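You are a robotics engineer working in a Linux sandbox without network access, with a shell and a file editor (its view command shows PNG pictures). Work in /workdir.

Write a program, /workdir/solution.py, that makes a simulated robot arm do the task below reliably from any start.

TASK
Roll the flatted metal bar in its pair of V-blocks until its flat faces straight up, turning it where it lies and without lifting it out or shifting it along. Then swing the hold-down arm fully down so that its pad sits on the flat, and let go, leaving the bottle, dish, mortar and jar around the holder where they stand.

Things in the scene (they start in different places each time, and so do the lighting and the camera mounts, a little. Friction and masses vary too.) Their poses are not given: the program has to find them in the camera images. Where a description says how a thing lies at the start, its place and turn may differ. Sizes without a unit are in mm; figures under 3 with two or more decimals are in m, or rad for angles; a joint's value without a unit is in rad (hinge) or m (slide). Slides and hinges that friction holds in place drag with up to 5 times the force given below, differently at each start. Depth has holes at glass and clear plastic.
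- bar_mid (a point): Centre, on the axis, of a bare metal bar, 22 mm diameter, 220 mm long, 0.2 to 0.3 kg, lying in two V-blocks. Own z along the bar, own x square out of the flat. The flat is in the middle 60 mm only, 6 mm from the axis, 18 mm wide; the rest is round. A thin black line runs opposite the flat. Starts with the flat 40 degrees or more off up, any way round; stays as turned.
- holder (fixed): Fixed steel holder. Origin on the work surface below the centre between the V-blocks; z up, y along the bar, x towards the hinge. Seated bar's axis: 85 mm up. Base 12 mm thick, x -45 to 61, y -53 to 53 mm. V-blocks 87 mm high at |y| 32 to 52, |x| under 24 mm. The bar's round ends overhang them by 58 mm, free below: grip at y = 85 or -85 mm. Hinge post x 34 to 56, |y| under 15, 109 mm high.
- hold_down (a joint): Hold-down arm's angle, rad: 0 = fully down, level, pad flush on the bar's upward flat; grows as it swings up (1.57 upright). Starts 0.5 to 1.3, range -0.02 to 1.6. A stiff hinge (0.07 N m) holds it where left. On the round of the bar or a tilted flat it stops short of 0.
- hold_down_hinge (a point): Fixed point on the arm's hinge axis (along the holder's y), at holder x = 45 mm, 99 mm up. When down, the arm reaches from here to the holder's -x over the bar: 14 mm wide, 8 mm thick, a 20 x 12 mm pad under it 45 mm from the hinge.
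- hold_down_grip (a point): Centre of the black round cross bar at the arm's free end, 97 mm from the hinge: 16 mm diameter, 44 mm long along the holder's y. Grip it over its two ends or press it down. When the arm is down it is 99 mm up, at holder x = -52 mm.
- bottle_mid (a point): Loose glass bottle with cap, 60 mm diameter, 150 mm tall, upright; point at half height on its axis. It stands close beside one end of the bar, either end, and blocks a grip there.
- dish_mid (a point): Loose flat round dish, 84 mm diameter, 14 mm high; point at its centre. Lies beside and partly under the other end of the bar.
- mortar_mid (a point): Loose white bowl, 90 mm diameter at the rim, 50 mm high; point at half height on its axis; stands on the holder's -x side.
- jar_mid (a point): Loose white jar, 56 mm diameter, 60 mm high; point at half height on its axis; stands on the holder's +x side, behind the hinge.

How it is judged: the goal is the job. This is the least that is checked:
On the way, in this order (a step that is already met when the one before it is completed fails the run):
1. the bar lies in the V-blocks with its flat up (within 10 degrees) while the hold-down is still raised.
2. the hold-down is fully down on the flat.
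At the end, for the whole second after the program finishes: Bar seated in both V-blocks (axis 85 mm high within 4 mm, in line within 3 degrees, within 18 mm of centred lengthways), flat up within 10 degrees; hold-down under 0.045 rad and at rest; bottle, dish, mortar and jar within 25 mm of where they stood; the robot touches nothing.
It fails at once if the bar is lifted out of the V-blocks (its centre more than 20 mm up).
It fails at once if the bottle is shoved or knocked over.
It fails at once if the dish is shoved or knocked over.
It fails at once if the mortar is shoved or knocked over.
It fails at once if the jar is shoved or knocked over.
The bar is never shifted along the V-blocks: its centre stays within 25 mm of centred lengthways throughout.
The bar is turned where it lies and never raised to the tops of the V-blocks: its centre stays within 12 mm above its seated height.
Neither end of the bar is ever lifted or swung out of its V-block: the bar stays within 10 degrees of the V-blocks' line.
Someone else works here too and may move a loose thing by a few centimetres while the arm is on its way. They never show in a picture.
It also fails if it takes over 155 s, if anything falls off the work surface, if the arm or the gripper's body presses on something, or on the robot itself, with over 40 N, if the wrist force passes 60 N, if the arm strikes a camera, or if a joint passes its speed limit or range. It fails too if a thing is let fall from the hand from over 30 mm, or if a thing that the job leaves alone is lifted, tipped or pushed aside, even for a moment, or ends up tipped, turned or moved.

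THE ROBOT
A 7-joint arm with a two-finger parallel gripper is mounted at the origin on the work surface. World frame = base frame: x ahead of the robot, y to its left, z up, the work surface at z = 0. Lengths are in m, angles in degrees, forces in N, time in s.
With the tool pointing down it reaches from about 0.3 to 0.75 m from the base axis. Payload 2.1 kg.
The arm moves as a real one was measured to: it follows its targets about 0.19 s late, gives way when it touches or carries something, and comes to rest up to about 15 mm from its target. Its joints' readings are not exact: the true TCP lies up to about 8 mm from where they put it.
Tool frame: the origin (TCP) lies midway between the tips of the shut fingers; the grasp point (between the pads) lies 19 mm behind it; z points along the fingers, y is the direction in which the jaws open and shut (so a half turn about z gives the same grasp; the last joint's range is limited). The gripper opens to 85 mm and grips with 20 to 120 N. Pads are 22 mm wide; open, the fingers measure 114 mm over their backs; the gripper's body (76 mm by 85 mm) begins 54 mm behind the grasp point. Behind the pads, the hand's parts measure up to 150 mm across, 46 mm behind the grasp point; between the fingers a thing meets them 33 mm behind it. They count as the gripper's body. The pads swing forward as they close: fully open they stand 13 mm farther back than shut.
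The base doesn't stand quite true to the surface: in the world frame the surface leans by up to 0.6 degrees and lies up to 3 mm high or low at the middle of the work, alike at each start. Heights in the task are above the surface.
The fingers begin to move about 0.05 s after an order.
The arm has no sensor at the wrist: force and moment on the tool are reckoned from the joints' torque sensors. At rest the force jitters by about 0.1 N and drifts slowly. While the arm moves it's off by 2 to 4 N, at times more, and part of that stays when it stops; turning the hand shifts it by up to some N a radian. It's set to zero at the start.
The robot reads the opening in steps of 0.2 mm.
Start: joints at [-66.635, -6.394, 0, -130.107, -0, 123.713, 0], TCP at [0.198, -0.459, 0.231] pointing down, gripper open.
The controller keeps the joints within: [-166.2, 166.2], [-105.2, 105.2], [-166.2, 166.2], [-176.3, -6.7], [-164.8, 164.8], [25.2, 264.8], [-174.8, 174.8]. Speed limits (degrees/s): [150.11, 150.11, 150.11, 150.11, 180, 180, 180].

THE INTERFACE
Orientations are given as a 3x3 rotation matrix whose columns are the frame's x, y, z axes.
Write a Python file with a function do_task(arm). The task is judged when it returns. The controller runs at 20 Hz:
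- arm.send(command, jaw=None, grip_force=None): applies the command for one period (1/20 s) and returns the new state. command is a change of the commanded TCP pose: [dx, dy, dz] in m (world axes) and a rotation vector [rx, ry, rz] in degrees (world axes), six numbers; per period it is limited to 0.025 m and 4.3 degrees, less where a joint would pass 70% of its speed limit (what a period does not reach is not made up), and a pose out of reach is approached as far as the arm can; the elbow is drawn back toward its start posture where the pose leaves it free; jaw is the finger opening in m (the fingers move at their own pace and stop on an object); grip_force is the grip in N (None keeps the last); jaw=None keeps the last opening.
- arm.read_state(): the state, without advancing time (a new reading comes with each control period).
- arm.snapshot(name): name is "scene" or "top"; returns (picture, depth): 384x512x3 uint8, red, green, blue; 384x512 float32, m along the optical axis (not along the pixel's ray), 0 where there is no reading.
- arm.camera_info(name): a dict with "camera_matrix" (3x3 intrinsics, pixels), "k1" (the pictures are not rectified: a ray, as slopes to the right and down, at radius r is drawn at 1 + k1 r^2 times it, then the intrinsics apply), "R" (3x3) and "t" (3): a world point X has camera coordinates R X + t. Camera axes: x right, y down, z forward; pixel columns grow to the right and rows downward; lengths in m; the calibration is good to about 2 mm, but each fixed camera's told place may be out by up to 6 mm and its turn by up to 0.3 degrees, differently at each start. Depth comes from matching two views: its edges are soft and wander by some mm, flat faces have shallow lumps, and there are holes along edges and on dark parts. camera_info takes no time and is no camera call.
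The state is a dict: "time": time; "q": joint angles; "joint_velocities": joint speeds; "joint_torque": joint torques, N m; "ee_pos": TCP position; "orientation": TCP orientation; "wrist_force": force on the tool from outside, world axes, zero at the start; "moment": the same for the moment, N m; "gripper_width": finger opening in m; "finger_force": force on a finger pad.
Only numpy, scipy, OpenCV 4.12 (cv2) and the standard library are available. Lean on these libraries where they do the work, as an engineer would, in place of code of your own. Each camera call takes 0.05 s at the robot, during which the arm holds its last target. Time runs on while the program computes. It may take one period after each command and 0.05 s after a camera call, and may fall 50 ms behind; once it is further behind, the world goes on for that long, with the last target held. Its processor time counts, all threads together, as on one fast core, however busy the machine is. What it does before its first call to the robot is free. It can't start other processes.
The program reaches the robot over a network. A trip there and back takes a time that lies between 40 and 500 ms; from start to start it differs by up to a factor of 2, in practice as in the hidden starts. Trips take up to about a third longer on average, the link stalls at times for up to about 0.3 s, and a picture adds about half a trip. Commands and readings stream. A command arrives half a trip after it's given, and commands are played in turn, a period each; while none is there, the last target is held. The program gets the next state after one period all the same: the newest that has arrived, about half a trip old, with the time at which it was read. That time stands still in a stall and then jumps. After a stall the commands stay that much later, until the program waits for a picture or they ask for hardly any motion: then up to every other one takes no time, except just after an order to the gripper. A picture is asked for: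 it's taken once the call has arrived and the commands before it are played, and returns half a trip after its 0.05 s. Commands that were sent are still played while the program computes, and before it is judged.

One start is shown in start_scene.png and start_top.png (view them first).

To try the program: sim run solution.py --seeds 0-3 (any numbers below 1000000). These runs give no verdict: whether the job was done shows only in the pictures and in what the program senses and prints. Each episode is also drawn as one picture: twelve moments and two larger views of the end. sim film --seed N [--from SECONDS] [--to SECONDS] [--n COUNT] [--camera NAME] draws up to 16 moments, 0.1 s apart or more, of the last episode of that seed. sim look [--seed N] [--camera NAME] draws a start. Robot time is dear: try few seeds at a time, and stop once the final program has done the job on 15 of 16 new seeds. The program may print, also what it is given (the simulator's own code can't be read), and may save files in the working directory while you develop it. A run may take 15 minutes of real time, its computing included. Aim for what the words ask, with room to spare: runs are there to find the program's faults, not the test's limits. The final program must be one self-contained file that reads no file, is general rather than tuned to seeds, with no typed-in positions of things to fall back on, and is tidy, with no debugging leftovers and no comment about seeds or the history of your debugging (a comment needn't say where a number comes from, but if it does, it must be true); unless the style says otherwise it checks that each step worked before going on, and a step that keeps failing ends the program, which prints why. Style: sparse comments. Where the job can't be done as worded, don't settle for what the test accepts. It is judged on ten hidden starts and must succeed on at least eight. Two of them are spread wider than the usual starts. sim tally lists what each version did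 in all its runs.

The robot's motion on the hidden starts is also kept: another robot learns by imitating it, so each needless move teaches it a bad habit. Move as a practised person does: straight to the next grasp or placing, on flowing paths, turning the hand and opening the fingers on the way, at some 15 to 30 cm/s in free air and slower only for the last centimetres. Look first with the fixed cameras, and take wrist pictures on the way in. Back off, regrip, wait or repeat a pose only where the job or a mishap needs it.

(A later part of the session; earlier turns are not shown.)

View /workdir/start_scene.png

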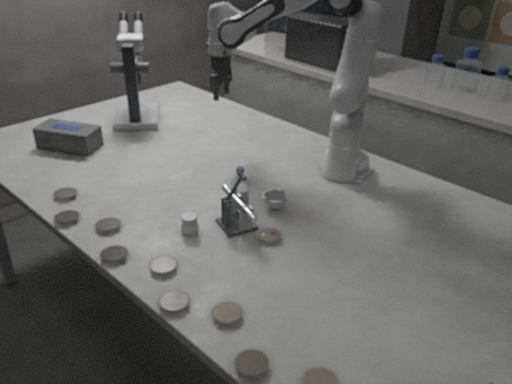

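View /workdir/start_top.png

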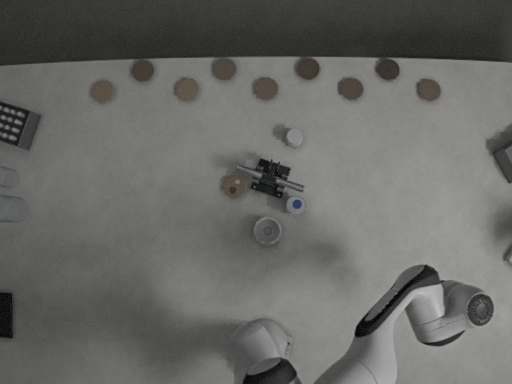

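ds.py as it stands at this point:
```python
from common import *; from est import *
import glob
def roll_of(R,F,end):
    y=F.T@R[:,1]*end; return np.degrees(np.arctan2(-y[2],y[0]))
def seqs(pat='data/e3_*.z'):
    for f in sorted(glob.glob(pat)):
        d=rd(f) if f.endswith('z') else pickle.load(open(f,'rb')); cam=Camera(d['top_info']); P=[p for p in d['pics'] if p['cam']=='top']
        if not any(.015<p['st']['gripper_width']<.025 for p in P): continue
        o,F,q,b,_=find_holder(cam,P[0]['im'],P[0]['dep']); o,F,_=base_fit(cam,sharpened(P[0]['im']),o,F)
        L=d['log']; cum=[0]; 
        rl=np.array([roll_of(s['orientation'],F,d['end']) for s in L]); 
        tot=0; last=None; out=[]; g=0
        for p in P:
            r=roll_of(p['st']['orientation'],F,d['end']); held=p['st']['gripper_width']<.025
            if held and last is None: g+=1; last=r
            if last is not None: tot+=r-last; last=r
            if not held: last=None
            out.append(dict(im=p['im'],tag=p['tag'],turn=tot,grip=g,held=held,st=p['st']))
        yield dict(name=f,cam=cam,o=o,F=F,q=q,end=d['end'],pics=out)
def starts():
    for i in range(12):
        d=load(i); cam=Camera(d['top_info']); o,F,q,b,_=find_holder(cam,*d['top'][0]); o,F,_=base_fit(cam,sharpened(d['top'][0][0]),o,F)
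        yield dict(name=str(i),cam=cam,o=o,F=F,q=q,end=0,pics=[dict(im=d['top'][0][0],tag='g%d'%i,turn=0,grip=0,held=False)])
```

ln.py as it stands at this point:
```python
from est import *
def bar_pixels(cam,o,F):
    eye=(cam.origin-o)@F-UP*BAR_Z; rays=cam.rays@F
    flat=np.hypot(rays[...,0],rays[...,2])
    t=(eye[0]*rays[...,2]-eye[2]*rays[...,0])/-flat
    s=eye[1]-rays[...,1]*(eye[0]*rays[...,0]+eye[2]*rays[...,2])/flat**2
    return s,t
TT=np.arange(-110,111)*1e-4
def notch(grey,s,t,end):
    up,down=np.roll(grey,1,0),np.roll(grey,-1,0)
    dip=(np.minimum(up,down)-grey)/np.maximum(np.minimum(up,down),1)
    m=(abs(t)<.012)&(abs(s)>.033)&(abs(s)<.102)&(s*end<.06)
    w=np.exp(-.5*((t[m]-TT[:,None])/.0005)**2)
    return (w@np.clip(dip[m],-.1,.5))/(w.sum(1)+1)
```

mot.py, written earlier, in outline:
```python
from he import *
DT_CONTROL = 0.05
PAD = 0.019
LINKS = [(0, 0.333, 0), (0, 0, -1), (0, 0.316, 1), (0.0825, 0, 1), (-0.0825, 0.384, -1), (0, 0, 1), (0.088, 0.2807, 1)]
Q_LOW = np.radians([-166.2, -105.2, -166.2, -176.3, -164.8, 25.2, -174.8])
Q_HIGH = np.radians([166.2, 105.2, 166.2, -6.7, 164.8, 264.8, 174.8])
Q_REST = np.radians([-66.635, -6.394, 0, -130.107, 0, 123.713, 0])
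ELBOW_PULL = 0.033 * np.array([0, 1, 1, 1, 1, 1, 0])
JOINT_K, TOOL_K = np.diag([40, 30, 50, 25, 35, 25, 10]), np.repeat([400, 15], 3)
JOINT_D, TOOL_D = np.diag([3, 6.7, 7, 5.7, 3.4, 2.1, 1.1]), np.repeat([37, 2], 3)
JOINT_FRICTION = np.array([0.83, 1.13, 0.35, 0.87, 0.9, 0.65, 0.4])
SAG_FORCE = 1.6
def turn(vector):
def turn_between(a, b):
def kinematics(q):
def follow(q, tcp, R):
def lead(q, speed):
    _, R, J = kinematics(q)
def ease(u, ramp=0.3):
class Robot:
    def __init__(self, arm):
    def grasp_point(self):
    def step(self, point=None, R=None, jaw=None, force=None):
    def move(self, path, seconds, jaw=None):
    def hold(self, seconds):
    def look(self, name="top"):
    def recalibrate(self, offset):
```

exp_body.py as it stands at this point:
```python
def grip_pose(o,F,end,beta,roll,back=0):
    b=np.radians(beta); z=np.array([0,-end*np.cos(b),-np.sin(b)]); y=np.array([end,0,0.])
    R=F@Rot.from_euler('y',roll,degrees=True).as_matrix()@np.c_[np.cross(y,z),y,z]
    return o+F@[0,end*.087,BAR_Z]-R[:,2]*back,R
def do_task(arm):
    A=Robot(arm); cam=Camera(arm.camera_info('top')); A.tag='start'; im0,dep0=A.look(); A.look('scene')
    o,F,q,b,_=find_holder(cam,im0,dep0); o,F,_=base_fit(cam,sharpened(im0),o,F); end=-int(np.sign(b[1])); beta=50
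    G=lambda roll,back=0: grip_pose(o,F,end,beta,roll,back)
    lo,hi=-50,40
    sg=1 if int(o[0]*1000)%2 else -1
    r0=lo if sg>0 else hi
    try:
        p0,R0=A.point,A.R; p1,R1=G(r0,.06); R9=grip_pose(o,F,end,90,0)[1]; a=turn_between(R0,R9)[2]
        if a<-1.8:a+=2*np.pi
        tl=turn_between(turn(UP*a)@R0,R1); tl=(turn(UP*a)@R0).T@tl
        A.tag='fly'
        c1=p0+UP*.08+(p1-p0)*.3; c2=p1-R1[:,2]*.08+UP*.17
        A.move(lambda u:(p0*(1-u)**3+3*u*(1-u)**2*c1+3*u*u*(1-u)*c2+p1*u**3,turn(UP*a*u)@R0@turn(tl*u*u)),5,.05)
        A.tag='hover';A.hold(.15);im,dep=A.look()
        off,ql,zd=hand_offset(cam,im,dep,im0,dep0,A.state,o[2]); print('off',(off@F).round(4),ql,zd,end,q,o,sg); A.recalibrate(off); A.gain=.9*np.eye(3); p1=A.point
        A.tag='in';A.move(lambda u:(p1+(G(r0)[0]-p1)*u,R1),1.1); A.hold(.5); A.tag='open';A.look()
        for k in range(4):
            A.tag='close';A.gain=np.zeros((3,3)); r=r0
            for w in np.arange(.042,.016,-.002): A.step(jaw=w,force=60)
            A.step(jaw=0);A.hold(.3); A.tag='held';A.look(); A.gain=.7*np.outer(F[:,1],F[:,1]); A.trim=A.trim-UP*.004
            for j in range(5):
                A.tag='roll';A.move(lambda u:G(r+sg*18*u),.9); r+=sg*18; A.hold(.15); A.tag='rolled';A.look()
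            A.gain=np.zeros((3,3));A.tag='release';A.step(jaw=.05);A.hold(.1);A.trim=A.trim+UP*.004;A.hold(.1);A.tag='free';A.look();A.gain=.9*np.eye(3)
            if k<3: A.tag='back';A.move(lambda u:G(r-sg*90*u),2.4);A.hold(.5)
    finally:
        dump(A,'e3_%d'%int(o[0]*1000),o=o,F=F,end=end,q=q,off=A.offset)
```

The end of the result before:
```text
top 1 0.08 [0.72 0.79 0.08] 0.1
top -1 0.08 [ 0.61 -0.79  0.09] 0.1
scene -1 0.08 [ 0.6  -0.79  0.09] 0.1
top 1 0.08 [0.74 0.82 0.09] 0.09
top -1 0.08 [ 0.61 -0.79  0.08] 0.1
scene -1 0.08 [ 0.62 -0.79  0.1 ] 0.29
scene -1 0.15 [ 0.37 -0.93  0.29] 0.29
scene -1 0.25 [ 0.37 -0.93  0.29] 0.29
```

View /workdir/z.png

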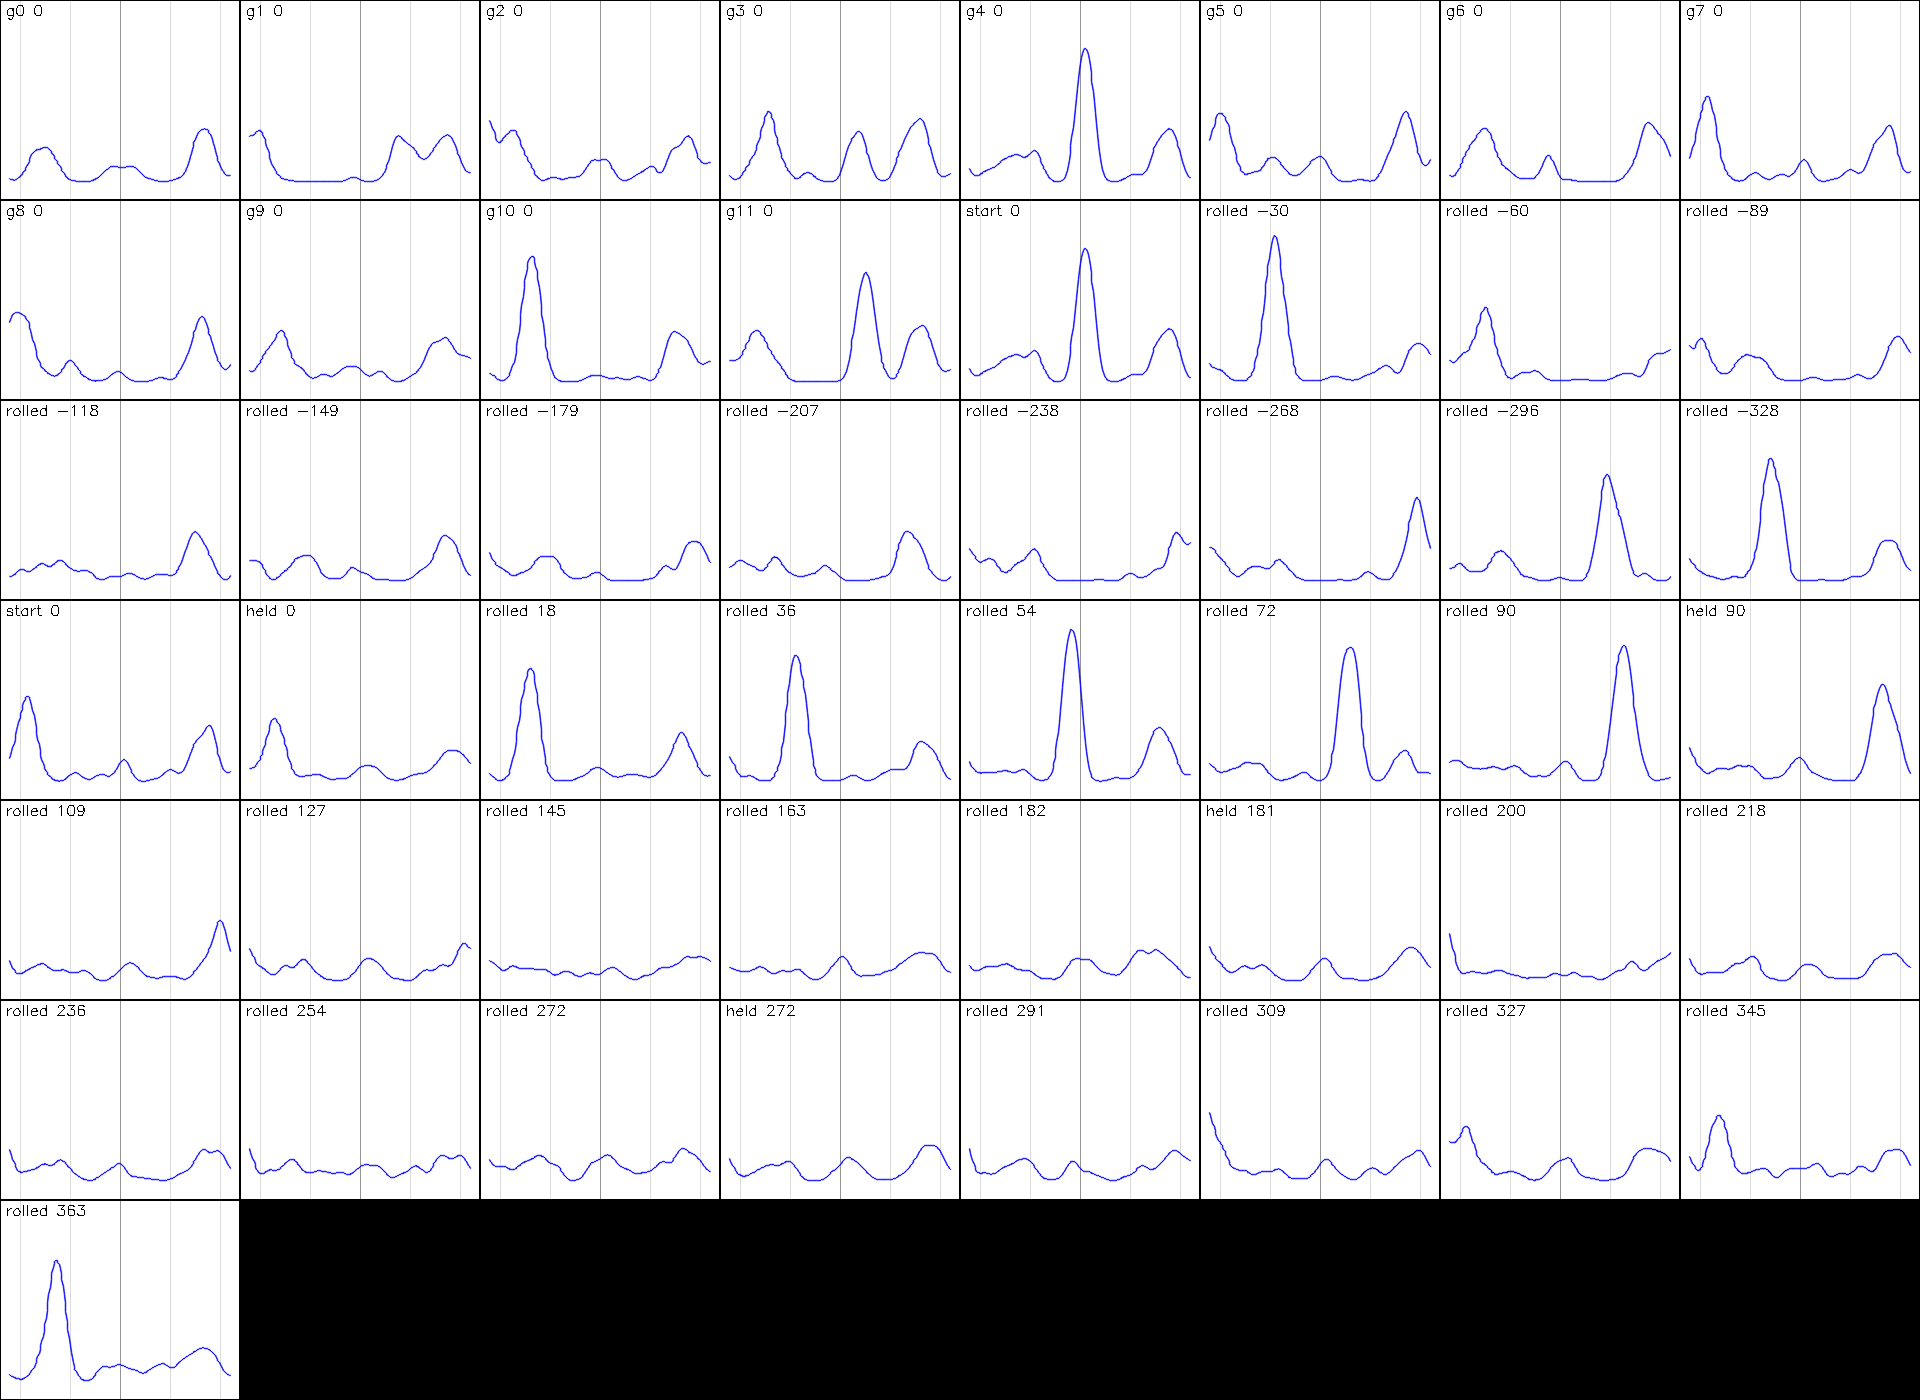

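```bash
cd /workdir; cat > t6.py <<'E'
from ds import *; from ln import *
import sys
np.set_printoptions(suppress=True,linewidth=200,precision=1)
def edges(img,end):
    out=[]
    for a,b,sg in ((.034,.051,-1),(-.051,-.034,-1),(-.102,-.060,1)):
        P=img[(S*end>a)&(S*end<b)].mean(0); g=ndimage.gaussian_filter1d(P,2,order=1)
        for side in(1,-1):
            k=(T*side>.0075)&(T*side<.015); e=g[k]*side*sg; w=np.maximum(e-.5*e.max(),0)+1e-9; out.append(w@T[k]/w.sum() if e.max()>.6 else np.nan)
    return np.array(out)*1e3
for q in seqs(sys.argv[1]):
    s,t=bar_pixels(q['cam'],q['o'],q['F']); phi=np.degrees(view_angle(q['cam'],q['o'],q['F'])); print(q['name'],phi,q['q'])
    for p in q['pics']:
        g=sharpened(p['im']); E=edges(strip(q['cam'],g,q['o'],q['F']),q['end'])
        if p['tag']=='start': E0=E; print(E0)
        best=max((n[abs(TT)<.0095].max(),TT[abs(TT)<.0095][n[abs(TT)<.0095].argmax()],sl) for sl in np.arange(-.03,.031,.003) for n in [notch(g,s,t-sl*s,q['end'])])
        a=np.degrees(np.arcsin(best[1]/.011))+phi
        print('%-7s %4.0f r%4.0f'%(p['tag'],p['turn'],roll_of(p['st']['orientation'],q['F'],q['end'])),E-E0,'line %.2f t %.1f sl %.1f  a %.0f  a-turn %.0f'%(best[0],best[1]*1e3,best[2]*100,a,(a-p['turn']+180)%360-180) if best[0]>.13 else '')
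E
python3 t6.py 'data/e3*';python3 t6.py 'data/s2*'; python3 t6.py 'data/e1*'
```

```text
data/e3_445.z -2.8728708632591213 0.9336731846952889
[ 10.3 -10.6  10.7  -9.2  10.8 -11.5]
start      0 r  -0 [0. 0. 0. 0. 0. 0.] line 0.13 t -9.2 sl -0.3  a -60  a-turn -60
hover      0 r -50 [-0.   0.9  0.1  0.1  0.1 -0. ] 
open       0 r -50 [ 0.1  0.3  0.1  0.3 -0.  -0.1] line 0.13 t -9.3 sl -0.3  a -61  a-turn -61
held       0 r -50 [-0.2  0.4  0.6  0.6  1.4  1.2] 
rolled    18 r -32 [-0.1 -0.6  0.3 -1.8 -0.3  2.6] line 0.25 t -6.9 sl -0.0  a -42  a-turn -60
rolled    36 r -14 [-0.  -0.3 -0.2 -0.7 -0.1  nan] line 0.28 t -4.5 sl -0.0  a -27  a-turn -63
rolled    54 r   5 [ 0.1  0.3  0.3 -1.4 -0.5  nan] line 0.36 t -0.9 sl -0.0  a -8  a-turn -62
rolled    72 r  23 [ 0.1 -0.4  0.3 -1.3 -0.1  nan] line 0.31 t 3.0 sl 0.3  a 13  a-turn -59
rolled    90 r  41 [ 0.7 -0.2  0.6 -1.3 -2.   nan] line 0.33 t 6.0 sl 0.6  a 30  a-turn -60
free      90 r  40 [ 1.  -0.6  0.2 -1.6 -1.8  nan] line 0.31 t 6.5 sl -0.0  a 33  a-turn -57
held      90 r -51 [ 0.5 -0.2  1.5 -0.5  0.7  nan] line 0.26 t 7.6 sl 1.2  a 41  a-turn -49
rolled   109 r -32 [-0.4 -0.3 -0.4 -0.7  1.4  nan] 
rolled   127 r -14 [-0.3 -0.3  0.8 -0.6  2.   nan] 
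rolled   145 r   5 [ 0.2 -0.3  1.  -0.8  2.1  nan] 
rolled   163 r  23 [ 0.5 -0.4  1.1 -1.1  1.4  nan] 
rolled   182 r  41 [ 0.4 -0.1  0.2 -1.2  0.3  nan] 
free     181 r  40 [ 0.3 -0.4 -0.2 -1.4 -0.9  nan] 
held     181 r -51 [-0.4 -0.2  1.1 -0.6  1.3  nan] 
rolled   200 r -32 [ 0.1 -0.   1.6 -0.4  2.3 -2.5] 
rolled   218 r -14 [ 0.  -0.4  1.1 -0.9  1.5  nan] 
rolled   236 r   5 [-0.2 -0.2  1.2 -0.9  1.5  nan] 
rolled   254 r  23 [ 0.3 -0.4  0.9 -0.6  1.4  nan] 
rolled   272 r  41 [ 0.2 -0.2  0.8 -0.9  0.7  nan] 
free     272 r  40 [ 0.2 -0.4  0.1 -1.2 -0.7  nan] 
held     272 r -51 [-0.1 -0.2  1.1 -0.7  1.2  nan] 
rolled   291 r -32 [-0.1 -0.5  0.9 -0.8  1.3  nan] 
rolled   309 r -14 [-0.1  0.4  0.9 -0.7  1.4  nan] 
rolled   327 r   5 [-0.5 -0.1  0.9 -0.1  1.4 -0.1] 
rolled   345 r  23 [ 0.4  0.   0.8 -0.1  1.2  1.5] line 0.13 t -8.7 sl 0.9  a -55  a-turn -40
rolled   363 r  41 [ 0.8 -0.6  1.  -1.6  0.6  3.1] line 0.28 t -6.5 sl 0.3  a -39  a-turn -42
free     363 r  40 [ 0.4 -1.  -0.  -2.  -0.4  2.4] line 0.29 t -7.0 sl -0.0  a -42  a-turn -45
data/s2_583.pkl -8.84551967584221 0.7032130113055992
[ 10.7 -10.6  10.7 -10.5  10.5   nan]
start      0 r  -1 [ 0.  0.  0.  0.  0. nan] line 0.31 t 0.4 sl -0.3  a -7  a-turn -7
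hover      0 r  39 [ 0.3  0.2 -0.  -0.4  0.2  nan] line 0.35 t 0.5 sl -0.3  a -6  a-turn -6
open       0 r  41 [ 0.8  0.1  0.3 -0.1 -0.   nan] line 0.38 t 0.5 sl -0.3  a -6  a-turn -6
held       0 r  41 [ 0.3 -0.4  0.3 -0.3  0.3  nan] line 0.37 t 0.1 sl 0.3  a -8  a-turn -8
rolled   -30 r  11 [ 0.5 -0.   1.   0.4  1.6  nan] line 0.35 t -4.7 sl 0.3  a -34  a-turn -4
free     -30 r  11 [ 0.4 -0.   0.2 -0.4  0.   nan] line 0.33 t -5.2 sl -0.6  a -37  a-turn -7
held     -30 r  11 [ 0.6 -0.6  0.5  0.1  1.   nan] line 0.34 t -5.2 sl 0.6  a -37  a-turn -7
rolled   -60 r -19 [0.4 0.8 1.1 1.5 2.3 nan] line 0.13 t -8.2 sl 0.9  a -57  a-turn 3
free     -60 r -19 [ 0.3  0.6  0.3  1.2 -0.1  nan] line 0.17 t -9.1 sl -0.3  a -65  a-turn -5
held     -60 r -19 [0.4 0.8 1.4 1.6 1.7 nan] line 0.16 t -9.0 sl 1.2  a -64  a-turn -4
rolled   -89 r -49 [-0.2 -0.   0.7  0.6  1.4  nan] 
free     -89 r -49 [-0.   0.2 -0.  -0.1  0.3  nan] 
held     -89 r  40 [ 0.5  0.3 -0.5 -0.5 -0.8  nan] 
rolled  -118 r  12 [ 0.5 -0.1 -0.5 -0.6 -0.7  nan] 
free    -118 r  11 [0.5 0.2 0.  0.1 0.1 nan] 
held    -118 r  11 [ 0.5  0.2 -0.6 -0.1 -0.1  nan] 
rolled  -149 r -19 [-0.  -0.1  0.5  0.5  0.4  nan] 
free    -149 r -19 [ 0.4  0.3 -0.3 -0.2 -0.3  nan] 
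held    -149 r -19 [0.4 0.  1.1 1.  1.1 nan] 
rolled  -179 r -49 [-0.3 -0.2  0.6  0.6  1.1  nan] 
free    -179 r -49 [ 0.4 -0.  -0.1  0.2 -0.5  nan] 
held    -179 r  40 [ 0.6 -0.3 -0.6 -0.7 -1.1  nan] 
rolled  -207 r  12 [ 0.4  0.  -0.4 -0.5 -1.   nan] 
free    -208 r  11 [ 0.6 -0.   0.  -0.2 -0.   nan] 
held    -208 r  11 [ 0.4  0.1  0.2 -0.   0.   nan] 
rolled  -238 r -19 [0.3 0.2 0.5 0.2 1.7 nan] 
free    -238 r -19 [ 0.3 -0.   0.1 -0.2  1.1  nan] 
held    -238 r -19 [ 0.5 -0.1  0.8  0.6  2.2  nan] 
rolled  -268 r -49 [-0.1 -0.2  0.1  0.   1.4  nan] line 0.16 t 9.4 sl 0.6  a 50  a-turn -42
free    -268 r -49 [ 0.   0.1 -0.6 -0.2  0.1  nan] line 0.16 t 9.0 sl -0.6  a 46  a-turn -46
held    -268 r  40 [ 0.5  0.3  0.2 -0.8 -1.   nan] line 0.15 t 8.5 sl -1.2  a 42  a-turn -50
rolled  -296 r  12 [ 0.6  0.2 -0.2 -0.9 -0.9  nan] line 0.25 t 4.9 sl -0.6  a 18  a-turn -46
free    -297 r  11 [ 0.7  0.   0.3 -0.4 -0.9  nan] line 0.28 t 5.2 sl -0.0  a 19  a-turn -44
held    -297 r  11 [ 0.6  0.2 -0.5  0.1  0.   nan] line 0.24 t 3.3 sl -0.3  a 9  a-turn -54
rolled  -328 r -19 [0.1 0.  0.6 0.7 0.8 nan] line 0.29 t -3.2 sl 0.6  a -26  a-turn -58
free    -328 r -19 [ 0.4  0.3 -0.1  0.4 -0.1  nan] line 0.31 t -3.4 sl -0.0  a -27  a-turn -59
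data/e1_583.pkl -8.84551967584221 0.7032130113055992
[ 10.7 -10.6  10.7 -10.5  10.5   nan]
start      0 r  -1 [ 0.  0.  0.  0.  0. nan] line 0.31 t 0.4 sl -0.3  a -7  a-turn -7
open       0 r   1 [ 0.2  0.1  0.2 -0.3  0.   nan] line 0.32 t 0.5 sl -0.3  a -6  a-turn -6
held       0 r   1 [-0.9 -1.7  1.   0.2  1.5  nan] line 0.15 t 3.0 sl 3.0  a 7  a-turn 7
roll-15  -15 r -14 [-0.2 -0.7  2.2  0.9  3.3  nan] line 0.27 t 1.3 sl 2.7  a -2  a-turn 13
roll-30  -30 r -30 [-0.5 -1.   2.4  1.8  3.5  nan] line 0.23 t -1.7 sl 3.0  a -18  a-turn 12
roll-45  -45 r -44 [-0.2 -1.   2.2  1.9  3.9  nan] line 0.32 t -3.9 sl 3.0  a -30  a-turn 15
roll-60  -60 r -59 [-2.6 -0.1  0.2 -1.6  0.7  nan] line 0.25 t -9.4 sl 3.0  a -68  a-turn -8
roll-45  -47 r -46 [-2.1 -2.7  1.9  0.7  3.5  nan] line 0.20 t -5.5 sl 3.0  a -39  a-turn 8
roll-30  -32 r -31 [-2.  -2.9  1.2  0.7  2.9  nan] line 0.16 t -3.3 sl 3.0  a -26  a-turn 5
roll-15  -17 r -16 [-2.6 -3.8 -0.2 -1.4  1.2  nan] line 0.23 t -2.1 sl 3.0  a -20  a-turn -3
roll0     -2 r  -1 [-2.3 -3.2 -0.2 -0.6  1.1  nan] line 0.16 t 2.0 sl 3.0  a 2  a-turn 4
roll15    13 r  14 [-0.8 -1.7  0.7 -0.1  0.5  nan] line 0.31 t 5.4 sl 3.0  a 21  a-turn 8
roll30    28 r  29 [-0.4 -1.8  0.5 -0.1  0.3  nan] line 0.24 t 6.6 sl 2.4  a 28  a-turn 0
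roll45    43 r  44 [-1.2 -0.6 -0.8 -0.3  0.8  nan] 
roll30    30 r  31 [ 0.6 -0.5  0.4 -0.2 -0.2  nan] line 0.20 t 7.8 sl 0.3  a 36  a-turn 6
roll15    15 r  16 [ 0.1 -1.   0.4 -0.4 -0.9  nan] line 0.30 t 5.8 sl 1.2  a 23  a-turn 8
roll0      0 r   1 [-0.4 -0.9  1.   0.9  1.7  nan] line 0.22 t 4.0 sl 2.1  a 12  a-turn 12
release   -0 r   1 [ 0.6 -0.1 -0.  -0.3 -0.2  nan] line 0.24 t 3.8 sl -0.3  a 11  a-turn 11
```

```bash
cd /workdir; python3 - <<'E'
s=open('exp_body.py').read()
s=s.replace("r0=lo if sg>0 else hi","r0=0; res=[]")
a=s.index("        for k in range(4):"); b=s.index("    finally")
s=s[:a]+'''        S_,T_=bar_pixels(cam,o,F); rng=np.random.default_rng(int(o[0]*1e3)); r=0
        def line():
            g=sharpened(A.look()[0]); n=notch(g,S_,T_,end); k=abs(TT)<.008
            return np.degrees(np.arcsin(TT[k][n[k].argmax()]/.011))
        a=line(); t0=A.state['time']
        plan=[(t,f,sp) for t in (-45,0,35) for f in (25,70) for sp in (0,1)]
        k=0
        while A.state['time']<148:
            tilt=(0,-45,35)[k//7%3]; f=(25,70)[k%2]; sp=k//2%2; dj=rng.uniform(-.004,.004); k+=1
            A.tag='back'; A.gain=np.zeros((3,3)); p0=A.point; R=G(tilt)[1]; p1=G(0)[0]+R[:,1]*end*dj
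            A.move(lambda u:(p0+(p1-p0)*u,G(r+(tilt-r)*u)[1]),max(.4,abs(tilt-r)/30)); r=tilt; A.hold(.5); k0=len(A.log)
            A.tag='close'
            if not sp:
                for w in np.arange(.036,.016,-.002): A.step(jaw=w,force=f)
            A.step(jaw=0,force=f);A.hold(.4)
            dr=-np.clip(a,-15,15) if abs(a)>6 else -6*np.sign(a+.01)
            A.trim=A.trim-UP*.005; A.tag='roll'; A.move(lambda u:(p1+(G(0)[0]-p1)*u,G(r+dr*u)[1]),.6); r+=dr; A.hold(.1); A.tag='rolled'; ah=line(); k1=len(A.log)
            A.tag='release';A.step(jaw=.044);A.hold(.1);A.trim=A.trim+UP*.005;A.hold(.05);A.tag='free'; a2=line()
            res.append(dict(tilt=tilt,f=f,sp=sp,dj=dj,k0=k0,k1=k1,a0=a,ah=ah,a1=a2,pic=len(A.pics)-1)); a=a2
'''+s[b:].replace("e3_","e4_").replace("off=A.offset","off=A.offset,res=res")
open('exp4_body.py','w').write(s)
E
cat per.py est.py he.py mot.py ln.py exp4_body.py | grep -v '^from \(per\|est\|he\) ' > exp.py; sim run exp.py --seeds 4-4
cat > t7.py <<'E'
from ds import *; import sys
np.set_printoptions(suppress=True,linewidth=200,precision=1)
d=rd(sys.argv[1]); L=d['log']; F=d['F']; end=d['end']; c=d['o']+F@[0,end*.087,.085]
gp=lambda s:((s['ee_pos']-.019*s['orientation'][:,2]+d['off']-c)@F)*1e3
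for r in d['res']:
    pre=[s for s in L[r['k0']:r['k1']] if s['gripper_width']>.032][-1]; h=d['pics'][r['pic']-1]['st']; fr=d['pics'][r['pic']]['st']
    j=pre['orientation'][:,1]@F*end; dr=roll_of(h['orientation'],F,end)-roll_of(pre['orientation'],F,end)
    wc=next((s['gripper_width'] for s in L[r['k0']:r['k1']] if s['finger_force']>.05),0)
    print('tilt %3d f%d sp%d pre %s jaw %4.1f held %s jaw %4.1f free %s wc %.1f | grip %5.1f rel %5.1f tot %5.1f'%(r['tilt'],r['f'],r['sp'],gp(pre),gp(pre)@j,gp(h),gp(h)@j,gp(fr),wc*1e3,r['ah']-r['a0']-dr,r['a1']-r['ah'],r['a1']-r['a0']-dr), (Rot.from_matrix(h['orientation']@L[r['k1']-1]['Rref'].T).as_rotvec(degrees=True)@F))
E
python3 t7.py data/e4_*.z
```

```text
seed 4: ran (152.75 s, 0.9 s of it while the program computed)
  peaks (forces smoothed over 0.04 s; joint_speed as a share of its limit): {'wrist_N': 6.77, 'joint_speed': 0.5}
  printed:
    off [-0.0081 -0.0067 -0.0015] 0.6302071809768677 -0.008351260277288544 -1 0.7032130113055992 [ 0.58367269 -0.06438394 -0.00140245] 1
seed 4 drawn, picture: /workdir/pics/film_19_4.png
1 run
tilt   0 f25 sp0 pre [-4.  -0.3 -0.3] jaw -4.0 held [-0.9  0.2 -1.5] jaw -0.9 free [-0.9  0.2 -1.6] wc 30.3 | grip  24.8 rel -15.5 tot   9.3 [ 0.2 -0.4  0.2]
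tilt   0 f70 sp0 pre [-0.6  0.8  2.5] jaw -0.6 held [-0.2  1.   2. ] jaw -0.2 free [-0.7  1.2  0.9] wc 24.1 | grip   9.0 rel  -6.8 tot   2.2 [ 0.4 -0.6  0.2]
tilt   0 f25 sp1 pre [-1.7  0.7  2.3] jaw -1.7 held [-0.3  0.9  1.1] jaw -0.3 free [-0.6  1.   0.5] wc 25.8 | grip  14.2 rel  -9.9 tot   4.3 [ 0.4 -0.5  0.2]
tilt   0 f70 sp1 pre [1.  0.8 2.2] jaw  1.0 held [0.5 1.2 1.8] jaw  0.5 free [-0.6  1.2  0.9] wc 20.2 | grip   4.2 rel  -3.7 tot   0.5 [0.6 0.1 0.1]
tilt   0 f25 sp0 pre [-4.4  0.6  1. ] jaw -4.4 held [-0.7  0.6  0.5] jaw -0.7 free [-0.8  0.7  0.2] wc 32.3 | grip  15.0 rel  -8.4 tot   6.6 [ 0.4 -0.5  0.2]
tilt   0 f70 sp0 pre [0.9 0.8 2.4] jaw  0.9 held [-0.1  1.2  2.3] jaw -0.2 free [-0.7  1.4  1.2] wc 22.4 | grip   3.2 rel  -3.6 tot  -0.4 [ 0.4 -0.6  0.1]
tilt   0 f25 sp1 pre [2.2 0.7 2.3] jaw  2.2 held [0.5 1.2 1.1] jaw  0.5 free [-0.3  1.2  0.5] wc 25.7 | grip  -4.8 rel  -0.5 tot  -5.3 [0.5 0.1 0. ]
tilt -45 f70 sp1 pre [-1.5  0.1  2.4] jaw  0.6 held [-2.1  0.4  1.4] jaw -0.5 free [-2.5  0.5  0.4] wc 20.2 | grip   3.4 rel  -3.7 tot  -0.3 [ 0.2 -0.1  0.3]
tilt -45 f25 sp0 pre [-2.6  0.3  0.1] jaw -1.7 held [-2.   0.3 -0.2] jaw -1.5 free [-2.1  0.7 -0.2] wc 24.3 | grip   7.4 rel  -8.3 tot  -0.9 [ 0.3 -0.6  0.1]
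tilt -45 f70 sp0 pre [-1.6 -0.6 -1. ] jaw -1.9 held [-1.  -0.3 -0.8] jaw -1.2 free [-1.  -0.3 -0.8] wc 24.5 | grip  11.7 rel -13.1 tot  -1.4 [0.1 0.  0.2]
tilt -45 f25 sp1 pre [1.  0.8 2.2] jaw  2.3 held [-1.3  1.6  0. ] jaw -0.9 free [-1.3  1.5 -0. ] wc 24.5 | grip  -1.4 rel   0.0 tot  -1.4 [ 0.4 -0.7  0.1]
tilt -45 f70 sp1 pre [ 1.6 -0.   2.7] jaw  3.1 held [-0.5  0.2  0.2] jaw -0.3 free [-0.6  0.2 -0.1] wc 25.7 | grip  -2.4 rel   1.6 tot  -0.8 [0.3 0.  0.2]
tilt -45 f25 sp0 pre [-2.7 -0.  -0.6] jaw -2.3 held [-1.  -0.2  0.1] jaw -0.6 free [-1.1 -0.2 -0. ] wc 26.3 | grip   4.2 rel  -1.6 tot   2.6 [ 0.2 -0.1  0.2]
tilt -45 f70 sp0 pre [-0.7  0.7  1.6] jaw  0.7 held [-2.2  1.9  0.2] jaw -1.4 free [-2.3  1.2 -0.2] wc 22.6 | grip   2.6 rel  -3.1 tot  -0.6 [ 0.5 -0.8  0.2]
tilt  35 f25 sp1 pre [ 3.3 -0.7 -1.4] jaw  3.6 held [ 0.4 -0.3  0.2] jaw  0.2 free [-0.5 -0.3 -0. ] wc 27.0 | grip  -2.4 rel  -0.5 tot  -2.9 [ 0.2  0.2 -0.1]
tilt  35 f70 sp1 pre [-0.4 -0.2  2.7] jaw -1.9 held [0.  0.8 2.6] jaw -1.4 free [-0.7  1.   1. ] wc 24.5 | grip   0.9 rel   0.0 tot   0.9 [ 0.4 -0.4 -0. ]
tilt  35 f25 sp0 pre [-1.7  1.2  1.4] jaw -2.2 held [-0.1  0.8 -0.1] jaw  0.0 free [-0.4  0.9 -0.4] wc 26.3 | grip   2.5 rel  -1.0 tot   1.5 [ 0.6  0.3 -0. ]
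tilt  35 f70 sp0 pre [ 2.4 -0.4  0.1] jaw  2.0 held [-0.   0.3  1.6] jaw -0.9 free [-0.5  0.5  0.5] wc 24.5 | grip  -2.2 rel  -0.5 tot  -2.8 [ 0.3 -0.4 -0.1]
tilt  35 f25 sp1 pre [-1.3  1.4  1.4] jaw -1.9 held [-0.1  1.3 -0.1] jaw  0.0 free [-0.2  1.3 -0.3] wc 25.7 | grip   1.5 rel  -0.5 tot   1.0 [ 0.7  0.3 -0.1]
tilt  35 f70 sp1 pre [-0.4 -0.2  2.7] jaw -1.8 held [0.1 0.3 2.4] jaw -1.3 free [-0.6  0.6  1. ] wc 25.7 | grip   0.3 rel   0.0 tot   0.3 [ 0.4 -0.4  0. ]
tilt  35 f25 sp0 pre [-0.3  1.5  0.5] jaw -0.6 held [-0.   1.3 -0.1] jaw  0.1 free [-0.2  1.3 -0.3] wc 22.2 | grip   1.6 rel  -1.6 tot   0.0 [ 0.7  0.3 -0.1]
tilt   0 f70 sp0 pre [-4.   0.2  1.8] jaw -4.0 held [-0.2  0.4  1.2] jaw -0.2 free [-0.3  0.5  0.9] wc 30.3 | grip  11.0 rel  -7.8 tot   3.1 [ 0.4 -0.6  0.2]
tilt   0 f25 sp1 pre [1.9 1.  2.4] jaw  1.9 held [0.6 1.4 1.5] jaw  0.6 free [-0.4  1.4  0.7] wc 24.5 | grip  -2.7 rel  -1.0 tot  -3.7 [0.5 0.1 0. ]
tilt   0 f70 sp1 pre [0.8 0.4 0.8] jaw  0.8 held [0.  0.9 0.8] jaw  0.0 free [-0.2  1.   0.4] wc 20.0 | grip   3.6 rel  -1.6 tot   2.0 [ 0.3 -0.6  0. ]
tilt   0 f25 sp0 pre [0.7 0.7 2.3] jaw  0.7 held [0.5 0.9 1.9] jaw  0.5 free [-0.7  1.1  1. ] wc 22.9 | grip   1.0 rel  -2.6 tot  -1.6 [0.5 0.1 0.1]
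tilt   0 f70 sp0 pre [-1.3  0.6  0.7] jaw -1.3 held [-0.1  0.7  0.4] jaw -0.1 free [-0.2  0.8  0.1] wc 24.5 | grip   6.3 rel  -3.6 tot   2.7 [ 0.3 -0.6  0.1]
tilt   0 f25 sp1 pre [-0.1  0.7  2.4] jaw -0.1 held [0.5 0.7 1.9] jaw  0.5 free [-0.8  0.9  1. ] wc 22.1 | grip   2.0 rel  -1.6 tot   0.4 [0.5 0.1 0.1]
tilt   0 f70 sp1 pre [-2.5  0.6  0.8] jaw -2.5 held [-0.4  0.9 -0.2] jaw -0.4 free [-0.4  0.9 -0.3] wc 24.5 | grip  15.2 rel -11.0 tot   4.1 [ 0.3 -0.5  0.1]
tilt -45 f25 sp0 pre [-3.7  0.1  0.2] jaw -2.5 held [-2.5  0.6  0.7] jaw -1.3 free [-2.9  0.9 -0.1] wc 26.2 | grip   3.4 rel  -6.8 tot  -3.4 [ 0.2 -0.7  0.2]
tilt -45 f70 sp0 pre [-0.9 -0.6 -0.4] jaw -1.0 held [-0.2  0.3 -0.8] jaw -0.7 free [-0.3  0.3 -0.8] wc 22.2 | grip   0.2 rel  -4.2 tot  -3.9 [0.1 0.1 0.3]
tilt -45 f25 sp1 pre [-1.1  0.3  0.2] jaw -0.6 held [-0.5  0.4 -0.2] jaw -0.5 free [-0.5  0.3 -0.3] wc 21.0 | grip  -3.2 rel   1.6 tot  -1.6 [ 0.2 -0.1  0.2]
tilt -45 f70 sp1 pre [-5.   0.5 -2.7] jaw -5.4 held [-2.3  0.4 -0.4] jaw -1.9 free [-2.3  0.5 -0.4] wc 25.8 | grip  17.8 rel -30.1 tot -12.3 [ 0.1 -0.6  0.1]
tilt -45 f25 sp0 pre [3.4 0.1 4.7] jaw  5.7 held [1.7 0.5 1.6] jaw  2.3 free [0.4 0.6 0.4] wc 32.3 | grip -11.8 rel  -3.8 tot -15.6 [ 0.3  0.4 -0.2]
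tilt -45 f70 sp0 pre [-1.1 -0.5  0.3] jaw -0.6 held [0.2 1.1 0.1] jaw  0.2 free [-0.   1.1 -0.2] wc 22.4 | grip -13.0 rel  -3.3 tot -16.2 [0.2 1.1 0.1]
tilt -45 f25 sp1 pre [-2.2 -0.7 -1.5] jaw -2.7 held [-0.1  0.7 -1.2] jaw -0.9 free [-0.1  0.6 -1.2] wc 25.7 | grip -11.9 rel  -3.8 tot -15.7 [-0.   1.8  0.1]
```

```bash
cd /workdir; cat > t8.py <<'E'
from ds import *; from ln import *; import sys
np.set_printoptions(suppress=True,linewidth=200,precision=1)
d=rd(sys.argv[1]); L=d['log']; F=d['F']; end=d['end']; cam=Camera(d['top_info']); s,t=bar_pixels(cam,d['o'],F); R=[]
def ln(im):
    g=sharpened(im); k=abs(TT)<.0095
    b=max((n[k].max(),TT[k][n[k].argmax()],sl) for sl in np.arange(-.05,.051,.003) for n in [notch(g,s,t-sl*(s-.042*end),end)])
    return np.array([b[0]*100,np.degrees(np.arcsin(b[1]/.011)),b[2]*100])
for r in d['res']:
    h=d['pics'][r['pic']-1]; f=d['pics'][r['pic']]; H,Fr=ln(h['im']),ln(f['im']); print(r['tilt'],r['f'],'%.0f %.0f %.0f'%(r['a0'],r['ah'],r['a1']),H,Fr,'%.1f'%(Fr[1]-H[1]),np.degrees(L[r['k1']]['qm']).round(),h['st']['q'].round())
    for p in (h,f):
        g=sharpened(p['im']); img=strip(cam,g,d['o'],F).T[::-1][32:-32]; R.append(cv2.resize(np.clip(img*190/np.median(g),0,255).astype(np.uint8),None,fx=3,fy=1))
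cv2.imwrite('z.png',tile(R[:4]+R[-14:],2))
E
python3 t8.py data/e4_*.z
```

View /workdir/z.png

```text
0 25 2 20 5 [24.4  6.3  2.2] [27.   8.4 -0.8] 2.1 [ -43.   25.   18. -121.   49.  135.   44.] [ -43.   25.   18. -122.   50.  135.   43.]
0 70 5 7 0 [30.7  0.   1.6] [28.3  0.5 -0.2] 0.5 [ -43.   25.   18. -121.   49.  135.   44.] [ -43.   25.   18. -122.   50.  135.   43.]
0 25 0 7 -3 [27.9 -1.6  1.9] [26.  -2.1 -0.2] -0.5 [ -43.   25.   18. -121.   49.  135.   44.] [ -43.   25.   18. -122.   50.  135.   43.]
0 70 -3 7 4 [29.3  5.2  0.7] [26.8  5.2 -0.5] 0.0 [ -41.   29.   15. -113.   39.  124.   59.] [ -41.   29.   15. -113.   40.  124.   59.]
0 25 4 13 4 [27.4  5.2  1.3] [25.9  5.7 -0.5] 0.5 [ -44.   25.   19. -121.   49.  135.   44.] [ -43.   25.   18. -122.   50.  135.   43.]
0 70 4 1 -3 [23.6 -3.6  1. ] [28.3 -3.1  0.1] 0.5 [ -44.   25.   19. -121.   49.  135.   44.] [ -43.   25.   18. -122.   50.  135.   43.]
0 25 -3 -2 -3 [29.4 -3.1  0.4] [26.5 -3.1  0.1] 0.0 [ -41.   29.   15. -113.   39.  124.   59.] [ -42.   29.   15. -113.   40.  124.   59.]
-45 70 -3 7 3 [27.6  4.2  0.7] [29.2  4.7 -0.5] 0.5 [ -41.   20.   17. -133.   98.  142.  -18.] [ -41.   20.   16. -133.   98.  142.  -18.]
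-45 25 3 4 -4 [30.3 -1.6  1.3] [22.9 -3.6 -0.2] -2.1 [ -37.   21.   10. -135.  112.  135.  -39.] [ -37.   21.   10. -136.  113.  134.  -40.]
-45 70 -4 13 0 [25.8  2.6  1.9] [29.7  1.  -0.2] -1.6 [ -33.   20.    8. -133.   99.  140.  -17.] [ -34.   20.    9. -133.   99.  140.  -18.]
-45 25 0 -8 -8 [24.  -8.4  0.1] [24.2 -7.8  0.1] 0.5 [ -34.   21.    8. -135.  113.  134.  -38.] [ -34.   21.    8. -136.  113.  133.  -39.]
-45 70 -8 -3 -1 [30.6 -1.6 -0.2] [30.9  0.  -0.2] 1.6 [ -32.   20.    8. -132.   97.  140.  -14.] [ -33.   20.    8. -132.   96.  140.  -14.]
-45 25 -1 9 8 [23.   7.3  0.4] [25.8  9.4 -0.5] 2.1 [ -32.   20.    8. -133.   99.  140.  -17.] [ -33.   20.    8. -133.   99.  139.  -17.]
-45 70 8 2 -1 [28.4  0.5  0.4] [28.2 -1.6  0.1] -2.1 [ -34.   21.    7. -136.  114.  132.  -41.] [ -34.   21.    7. -136.  115.  131.  -42.]
35 25 -1 3 2 [34.6  3.6 -0.2] [32.5  3.1 -0.2] -0.5 [-39.  51.  13. -79.  26.  88.  92.] [-38.  51.  11. -79.  28.  87.  91.]
35 70 2 -3 -3 [31.5 -4.7  0.4] [32.9 -2.6 -0.2] 2.1 [-42.  42.  16. -93.  27. 102.  83.] [-42.  42.  16. -93.  28. 102.  82.]
35 25 -3 5 4 [32.9  5.2 -0.2] [32.8  4.7 -0.2] -0.5 [-41.  51.  16. -79.  25.  89.  93.] [-41.  52.  16. -79.  25.  88.  92.]
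35 70 4 -5 -5 [31.7 -6.3  0.4] [32.1 -3.1 -0.5] 3.1 [-43.  42.  17. -93.  26. 102.  83.] [-43.  42.  17. -93.  27. 102.  82.]
35 25 -5 2 2 [35.   1.6  0.1] [33.4  3.1 -0.5] 1.6 [-41.  51.  16. -79.  25.  89.  93.] [-41.  52.  16. -79.  25.  88.  93.]
35 70 2 -4 -4 [29.2 -6.8  0.7] [31.9 -1.6 -0.5] 5.2 [-43.  42.  17. -93.  26. 102.  83.] [-43.  42.  17. -93.  27. 102.  82.]
35 25 -4 3 2 [31.9  2.6  0.1] [32.7  3.1 -0.5] 0.5 [-41.  51.  16. -79.  25.  89.  93.] [-41.  52.  16. -79.  25.  88.  93.]
0 70 2 6 -2 [29.6  0.5  1.3] [30.  -2.1  0.1] -2.6 [ -47.   25.   22. -122.   48.  136.   45.] [ -47.   25.   21. -122.   49.  136.   44.]
0 25 -2 2 1 [31.   2.1 -0.2] [30.3  3.1 -0.5] 1.0 [ -42.   29.   16. -113.   39.  125.   60.] [ -43.   29.   17. -113.   39.  124.   60.]
0 70 1 -2 -4 [25.9 -3.1  0.4] [26.  -3.1 -0.2] 0.0 [ -45.   25.   19. -121.   49.  135.   44.] [ -44.   25.   19. -122.   50.  136.   43.]
0 25 -4 3 1 [29.3  1.   0.4] [30.1  2.6 -0.5] 1.6 [ -42.   29.   16. -113.   39.  125.   59.] [ -42.   29.   16. -113.   39.  124.   59.]
0 70 1 1 -3 [27.7 -3.1  1. ] [26.9 -3.6  0.1] -0.5 [ -44.   25.   19. -121.   49.  135.   44.] [ -44.   25.   19. -122.   50.  135.   43.]
0 25 -3 5 3 [30.5  4.2  0.1] [26.3  4.7 -0.5] 0.5 [ -41.   29.   15. -113.   39.  125.   59.] [ -42.   29.   16. -113.   39.  124.   59.]
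0 70 3 12 1 [27.5  5.2  1.3] [28.4 -0.5  0.4] -5.7 [ -44.   25.   19. -121.   49.  135.   44.] [ -44.   25.   18. -122.   50.  135.   43.]
-45 25 1 -2 -9 [26.  -5.7  1. ] [ 24.4 -14.2   1. ] -8.5 [ -41.   21.   14. -135.  112.  136.  -39.] [ -41.   21.   15. -136.  112.  135.  -40.]
-45 70 -9 0 -4 [27.4 -3.6  1. ] [25.8 -7.8  1. ] -4.2 [ -34.   20.   10. -132.   95.  141.  -12.] [ -35.   20.   10. -132.   94.  141.  -12.]
-45 25 -4 -1 1 [30.6 -1.6  0.1] [31.3 -1.   0.4] 0.5 [ -33.   20.    9. -133.   99.  140.  -17.] [ -34.   20.    9. -133.   99.  140.  -18.]
-45 70 1 12 -18 [27.5 -3.1  2.8] [ 30.4 -37.5   3.1] -34.4 [ -34.   21.    8. -135.  113.  134.  -38.] [ -35.   21.    8. -136.  113.  133.  -39.]
-45 25 -18 -15 -19 [ 30.8 -11.   -0.8] [ 28.8 -35.6   2.8] -24.6 [ -32.   20.    7. -131.   86.  141.   -0.] [ -32.   20.    8. -130.   86.  141.    1.]
-45 70 -19 -15 -19 [ 30.2 -16.9   0.4] [ 29.7 -37.5   3.1] -20.6 [ -32.   20.    8. -131.   86.  141.   -0.] [ -32.   20.    8. -130.   85.  141.    2.]
-45 25 -19 -14 -18 [ 28.9 -17.5   0.7] [ 27.9 -36.9   3.1] -19.4 [ -32.   20.    8. -131.   86.  141.   -0.] [ -32.   20.    8. -130.   84.  141.    3.]
```

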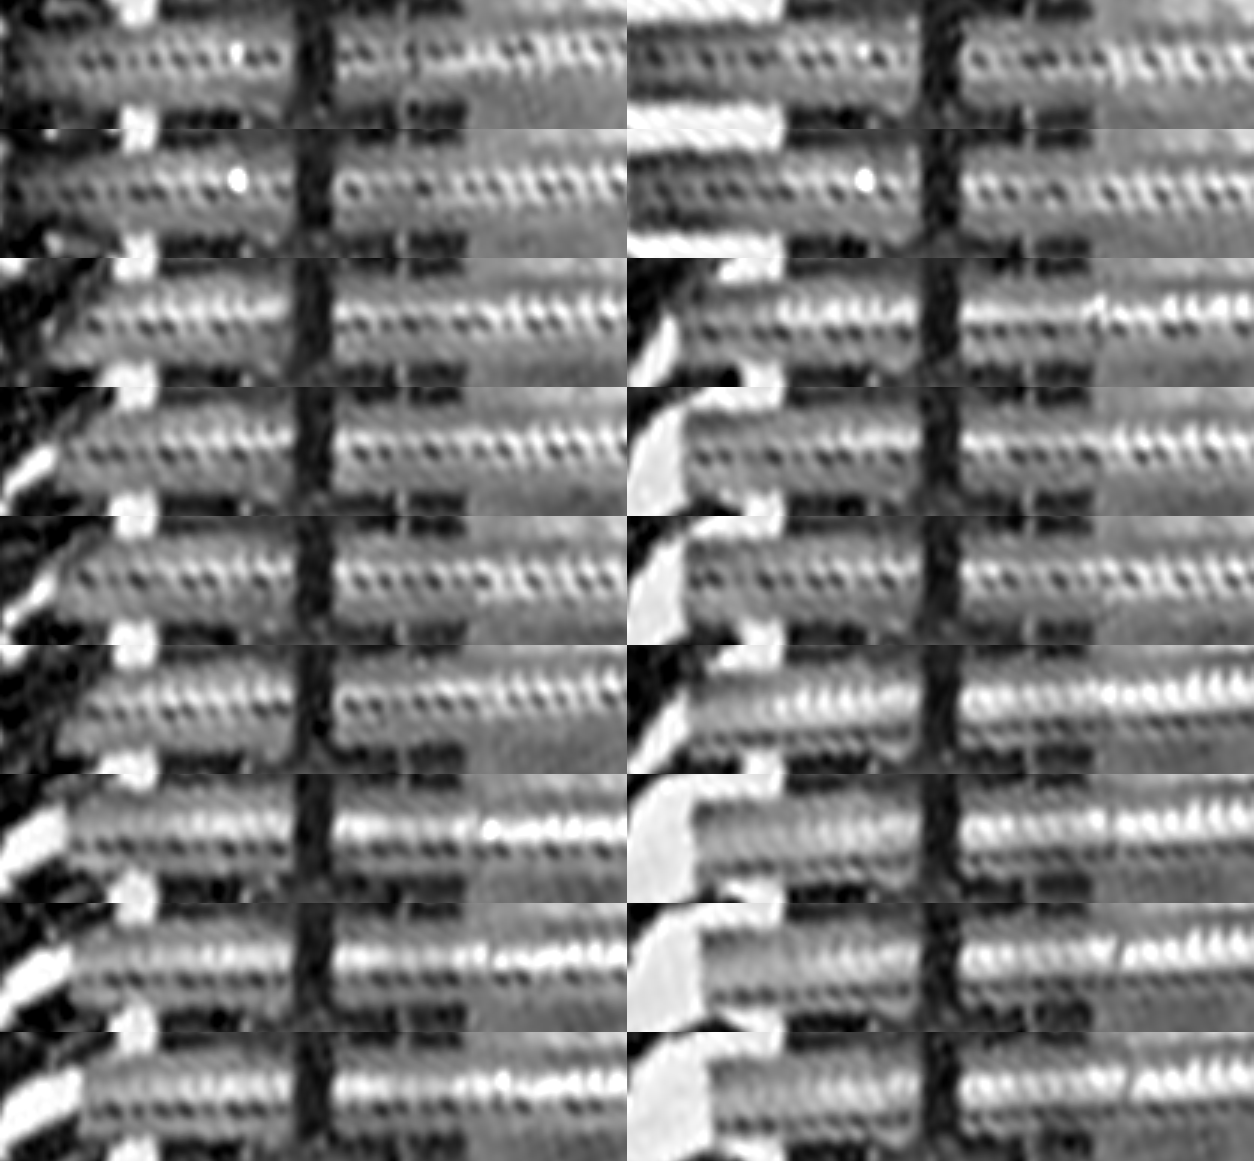

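```bash
cd /workdir; cat > t9.py <<'E'
from ds import *; from mot import *
from scipy.spatial import cKDTree
def grip_pose(end,beta,roll):
    b=np.radians(beta); z=np.array([0,-end*np.cos(b),-np.sin(b)]); y=np.array([end,0,0.])
    return np.array([0,end*.087,.085]),Rot.from_euler('y',roll,degrees=True).as_matrix()@np.c_[np.cross(y,z),y,z]
G=gripper_points(.05)[::7]
for beta in (40,50,65):
  for roll in (-50,-55,-60,-65):
    p,R=grip_pose(1,beta,roll); P=p+(G+[0,0,.019])@R.T; k=P[:,2].argmin(); low=P[P[:,2]<.06]; print(beta,roll,P[k].round(3),low.min(0).round(3),low.max(0).round(3))
for i in range(12):
    d=load(i); cam=Camera(d['top_info']); im,dep=d['top'][0]; o,F,q,b,_=find_holder(cam,im,dep); L=((cam.cloud(dep)-o)@F)[dep>0]; end=-np.sign(b[1])
    m=L[(L[:,0]<-.1)&(L[:,0]>-.26)&(abs(L[:,1])<.2)&(L[:,2]>.03)&(L[:,2]<.06)]; j=L[(L[:,0]>.08)&(L[:,0]<.22)&(abs(L[:,1])<.2)&(L[:,2]>.045)&(L[:,2]<.07)]
    print(i,end,(np.median(m,0)*[1,end,1]).round(3),(np.median(j,0)*[1,end,1]).round(3))
E
python3 t9.py
```

```text
40 -50 [-0.007  0.083  0.049] [-0.066  0.07   0.049] [-0.002  0.138  0.06 ]
40 -55 [-0.004  0.083  0.048] [-0.08   0.07   0.048] [0.    0.159 0.06 ]
40 -60 [-0.044  0.12   0.045] [-0.086  0.07   0.045] [0.003 0.159 0.06 ]
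40 -65 [-0.04   0.12   0.041] [-0.083  0.07   0.041] [0.006 0.161 0.06 ]
50 -50 [-0.007  0.086  0.048] [-0.061  0.07   0.048] [-0.002  0.123  0.06 ]
50 -55 [-0.004  0.086  0.048] [-0.071  0.07   0.048] [0.001 0.132 0.06 ]
50 -60 [-0.048  0.117  0.048] [-0.089  0.07   0.048] [0.003 0.149 0.06 ]
50 -65 [-0.045  0.117  0.043] [-0.092  0.07   0.043] [0.006 0.151 0.06 ]
65 -50 [-0.007  0.091  0.049] [-0.051  0.072  0.049] [-0.002  0.108  0.06 ]
65 -55 [-0.004  0.091  0.048] [-0.066  0.072  0.048] [0.    0.114 0.06 ]
65 -60 [-0.001  0.091  0.048] [-0.081  0.072  0.048] [0.003 0.123 0.06 ]
65 -65 [-0.051  0.11   0.046] [-0.101  0.072  0.046] [0.006 0.131 0.06 ]
0 1.0 [-0.172  0.008  0.039] [0.128 0.058 0.058]
1 -1.0 [-0.161  0.002  0.038] [ 0.148 -0.003  0.057]
2 1.0 [-0.159  0.042  0.04 ] [ 0.153 -0.008  0.059]
3 -1.0 [-0.148  0.018  0.04 ] [0.139 0.004 0.057]
4 -1.0 [-0.143 -0.017  0.038] [0.134 0.008 0.057]
5 1.0 [-0.161  0.036  0.038] [ 0.152 -0.04   0.056]
6 1.0 [-0.168 -0.028  0.039] [ 0.134 -0.046  0.057]
7 -1.0 [-0.167 -0.015  0.039] [0.136 0.003 0.058]
8 -1.0 [-0.172  0.009  0.039] [0.116 0.008 0.058]
9 1.0 [-0.159  0.048  0.039] [0.154 0.028 0.058]
10 -1.0 [-0.152  0.029  0.039] [0.125 0.025 0.059]
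11 -1.0 [-0.168 -0.009  0.04 ] [0.138 0.034 0.059]
```

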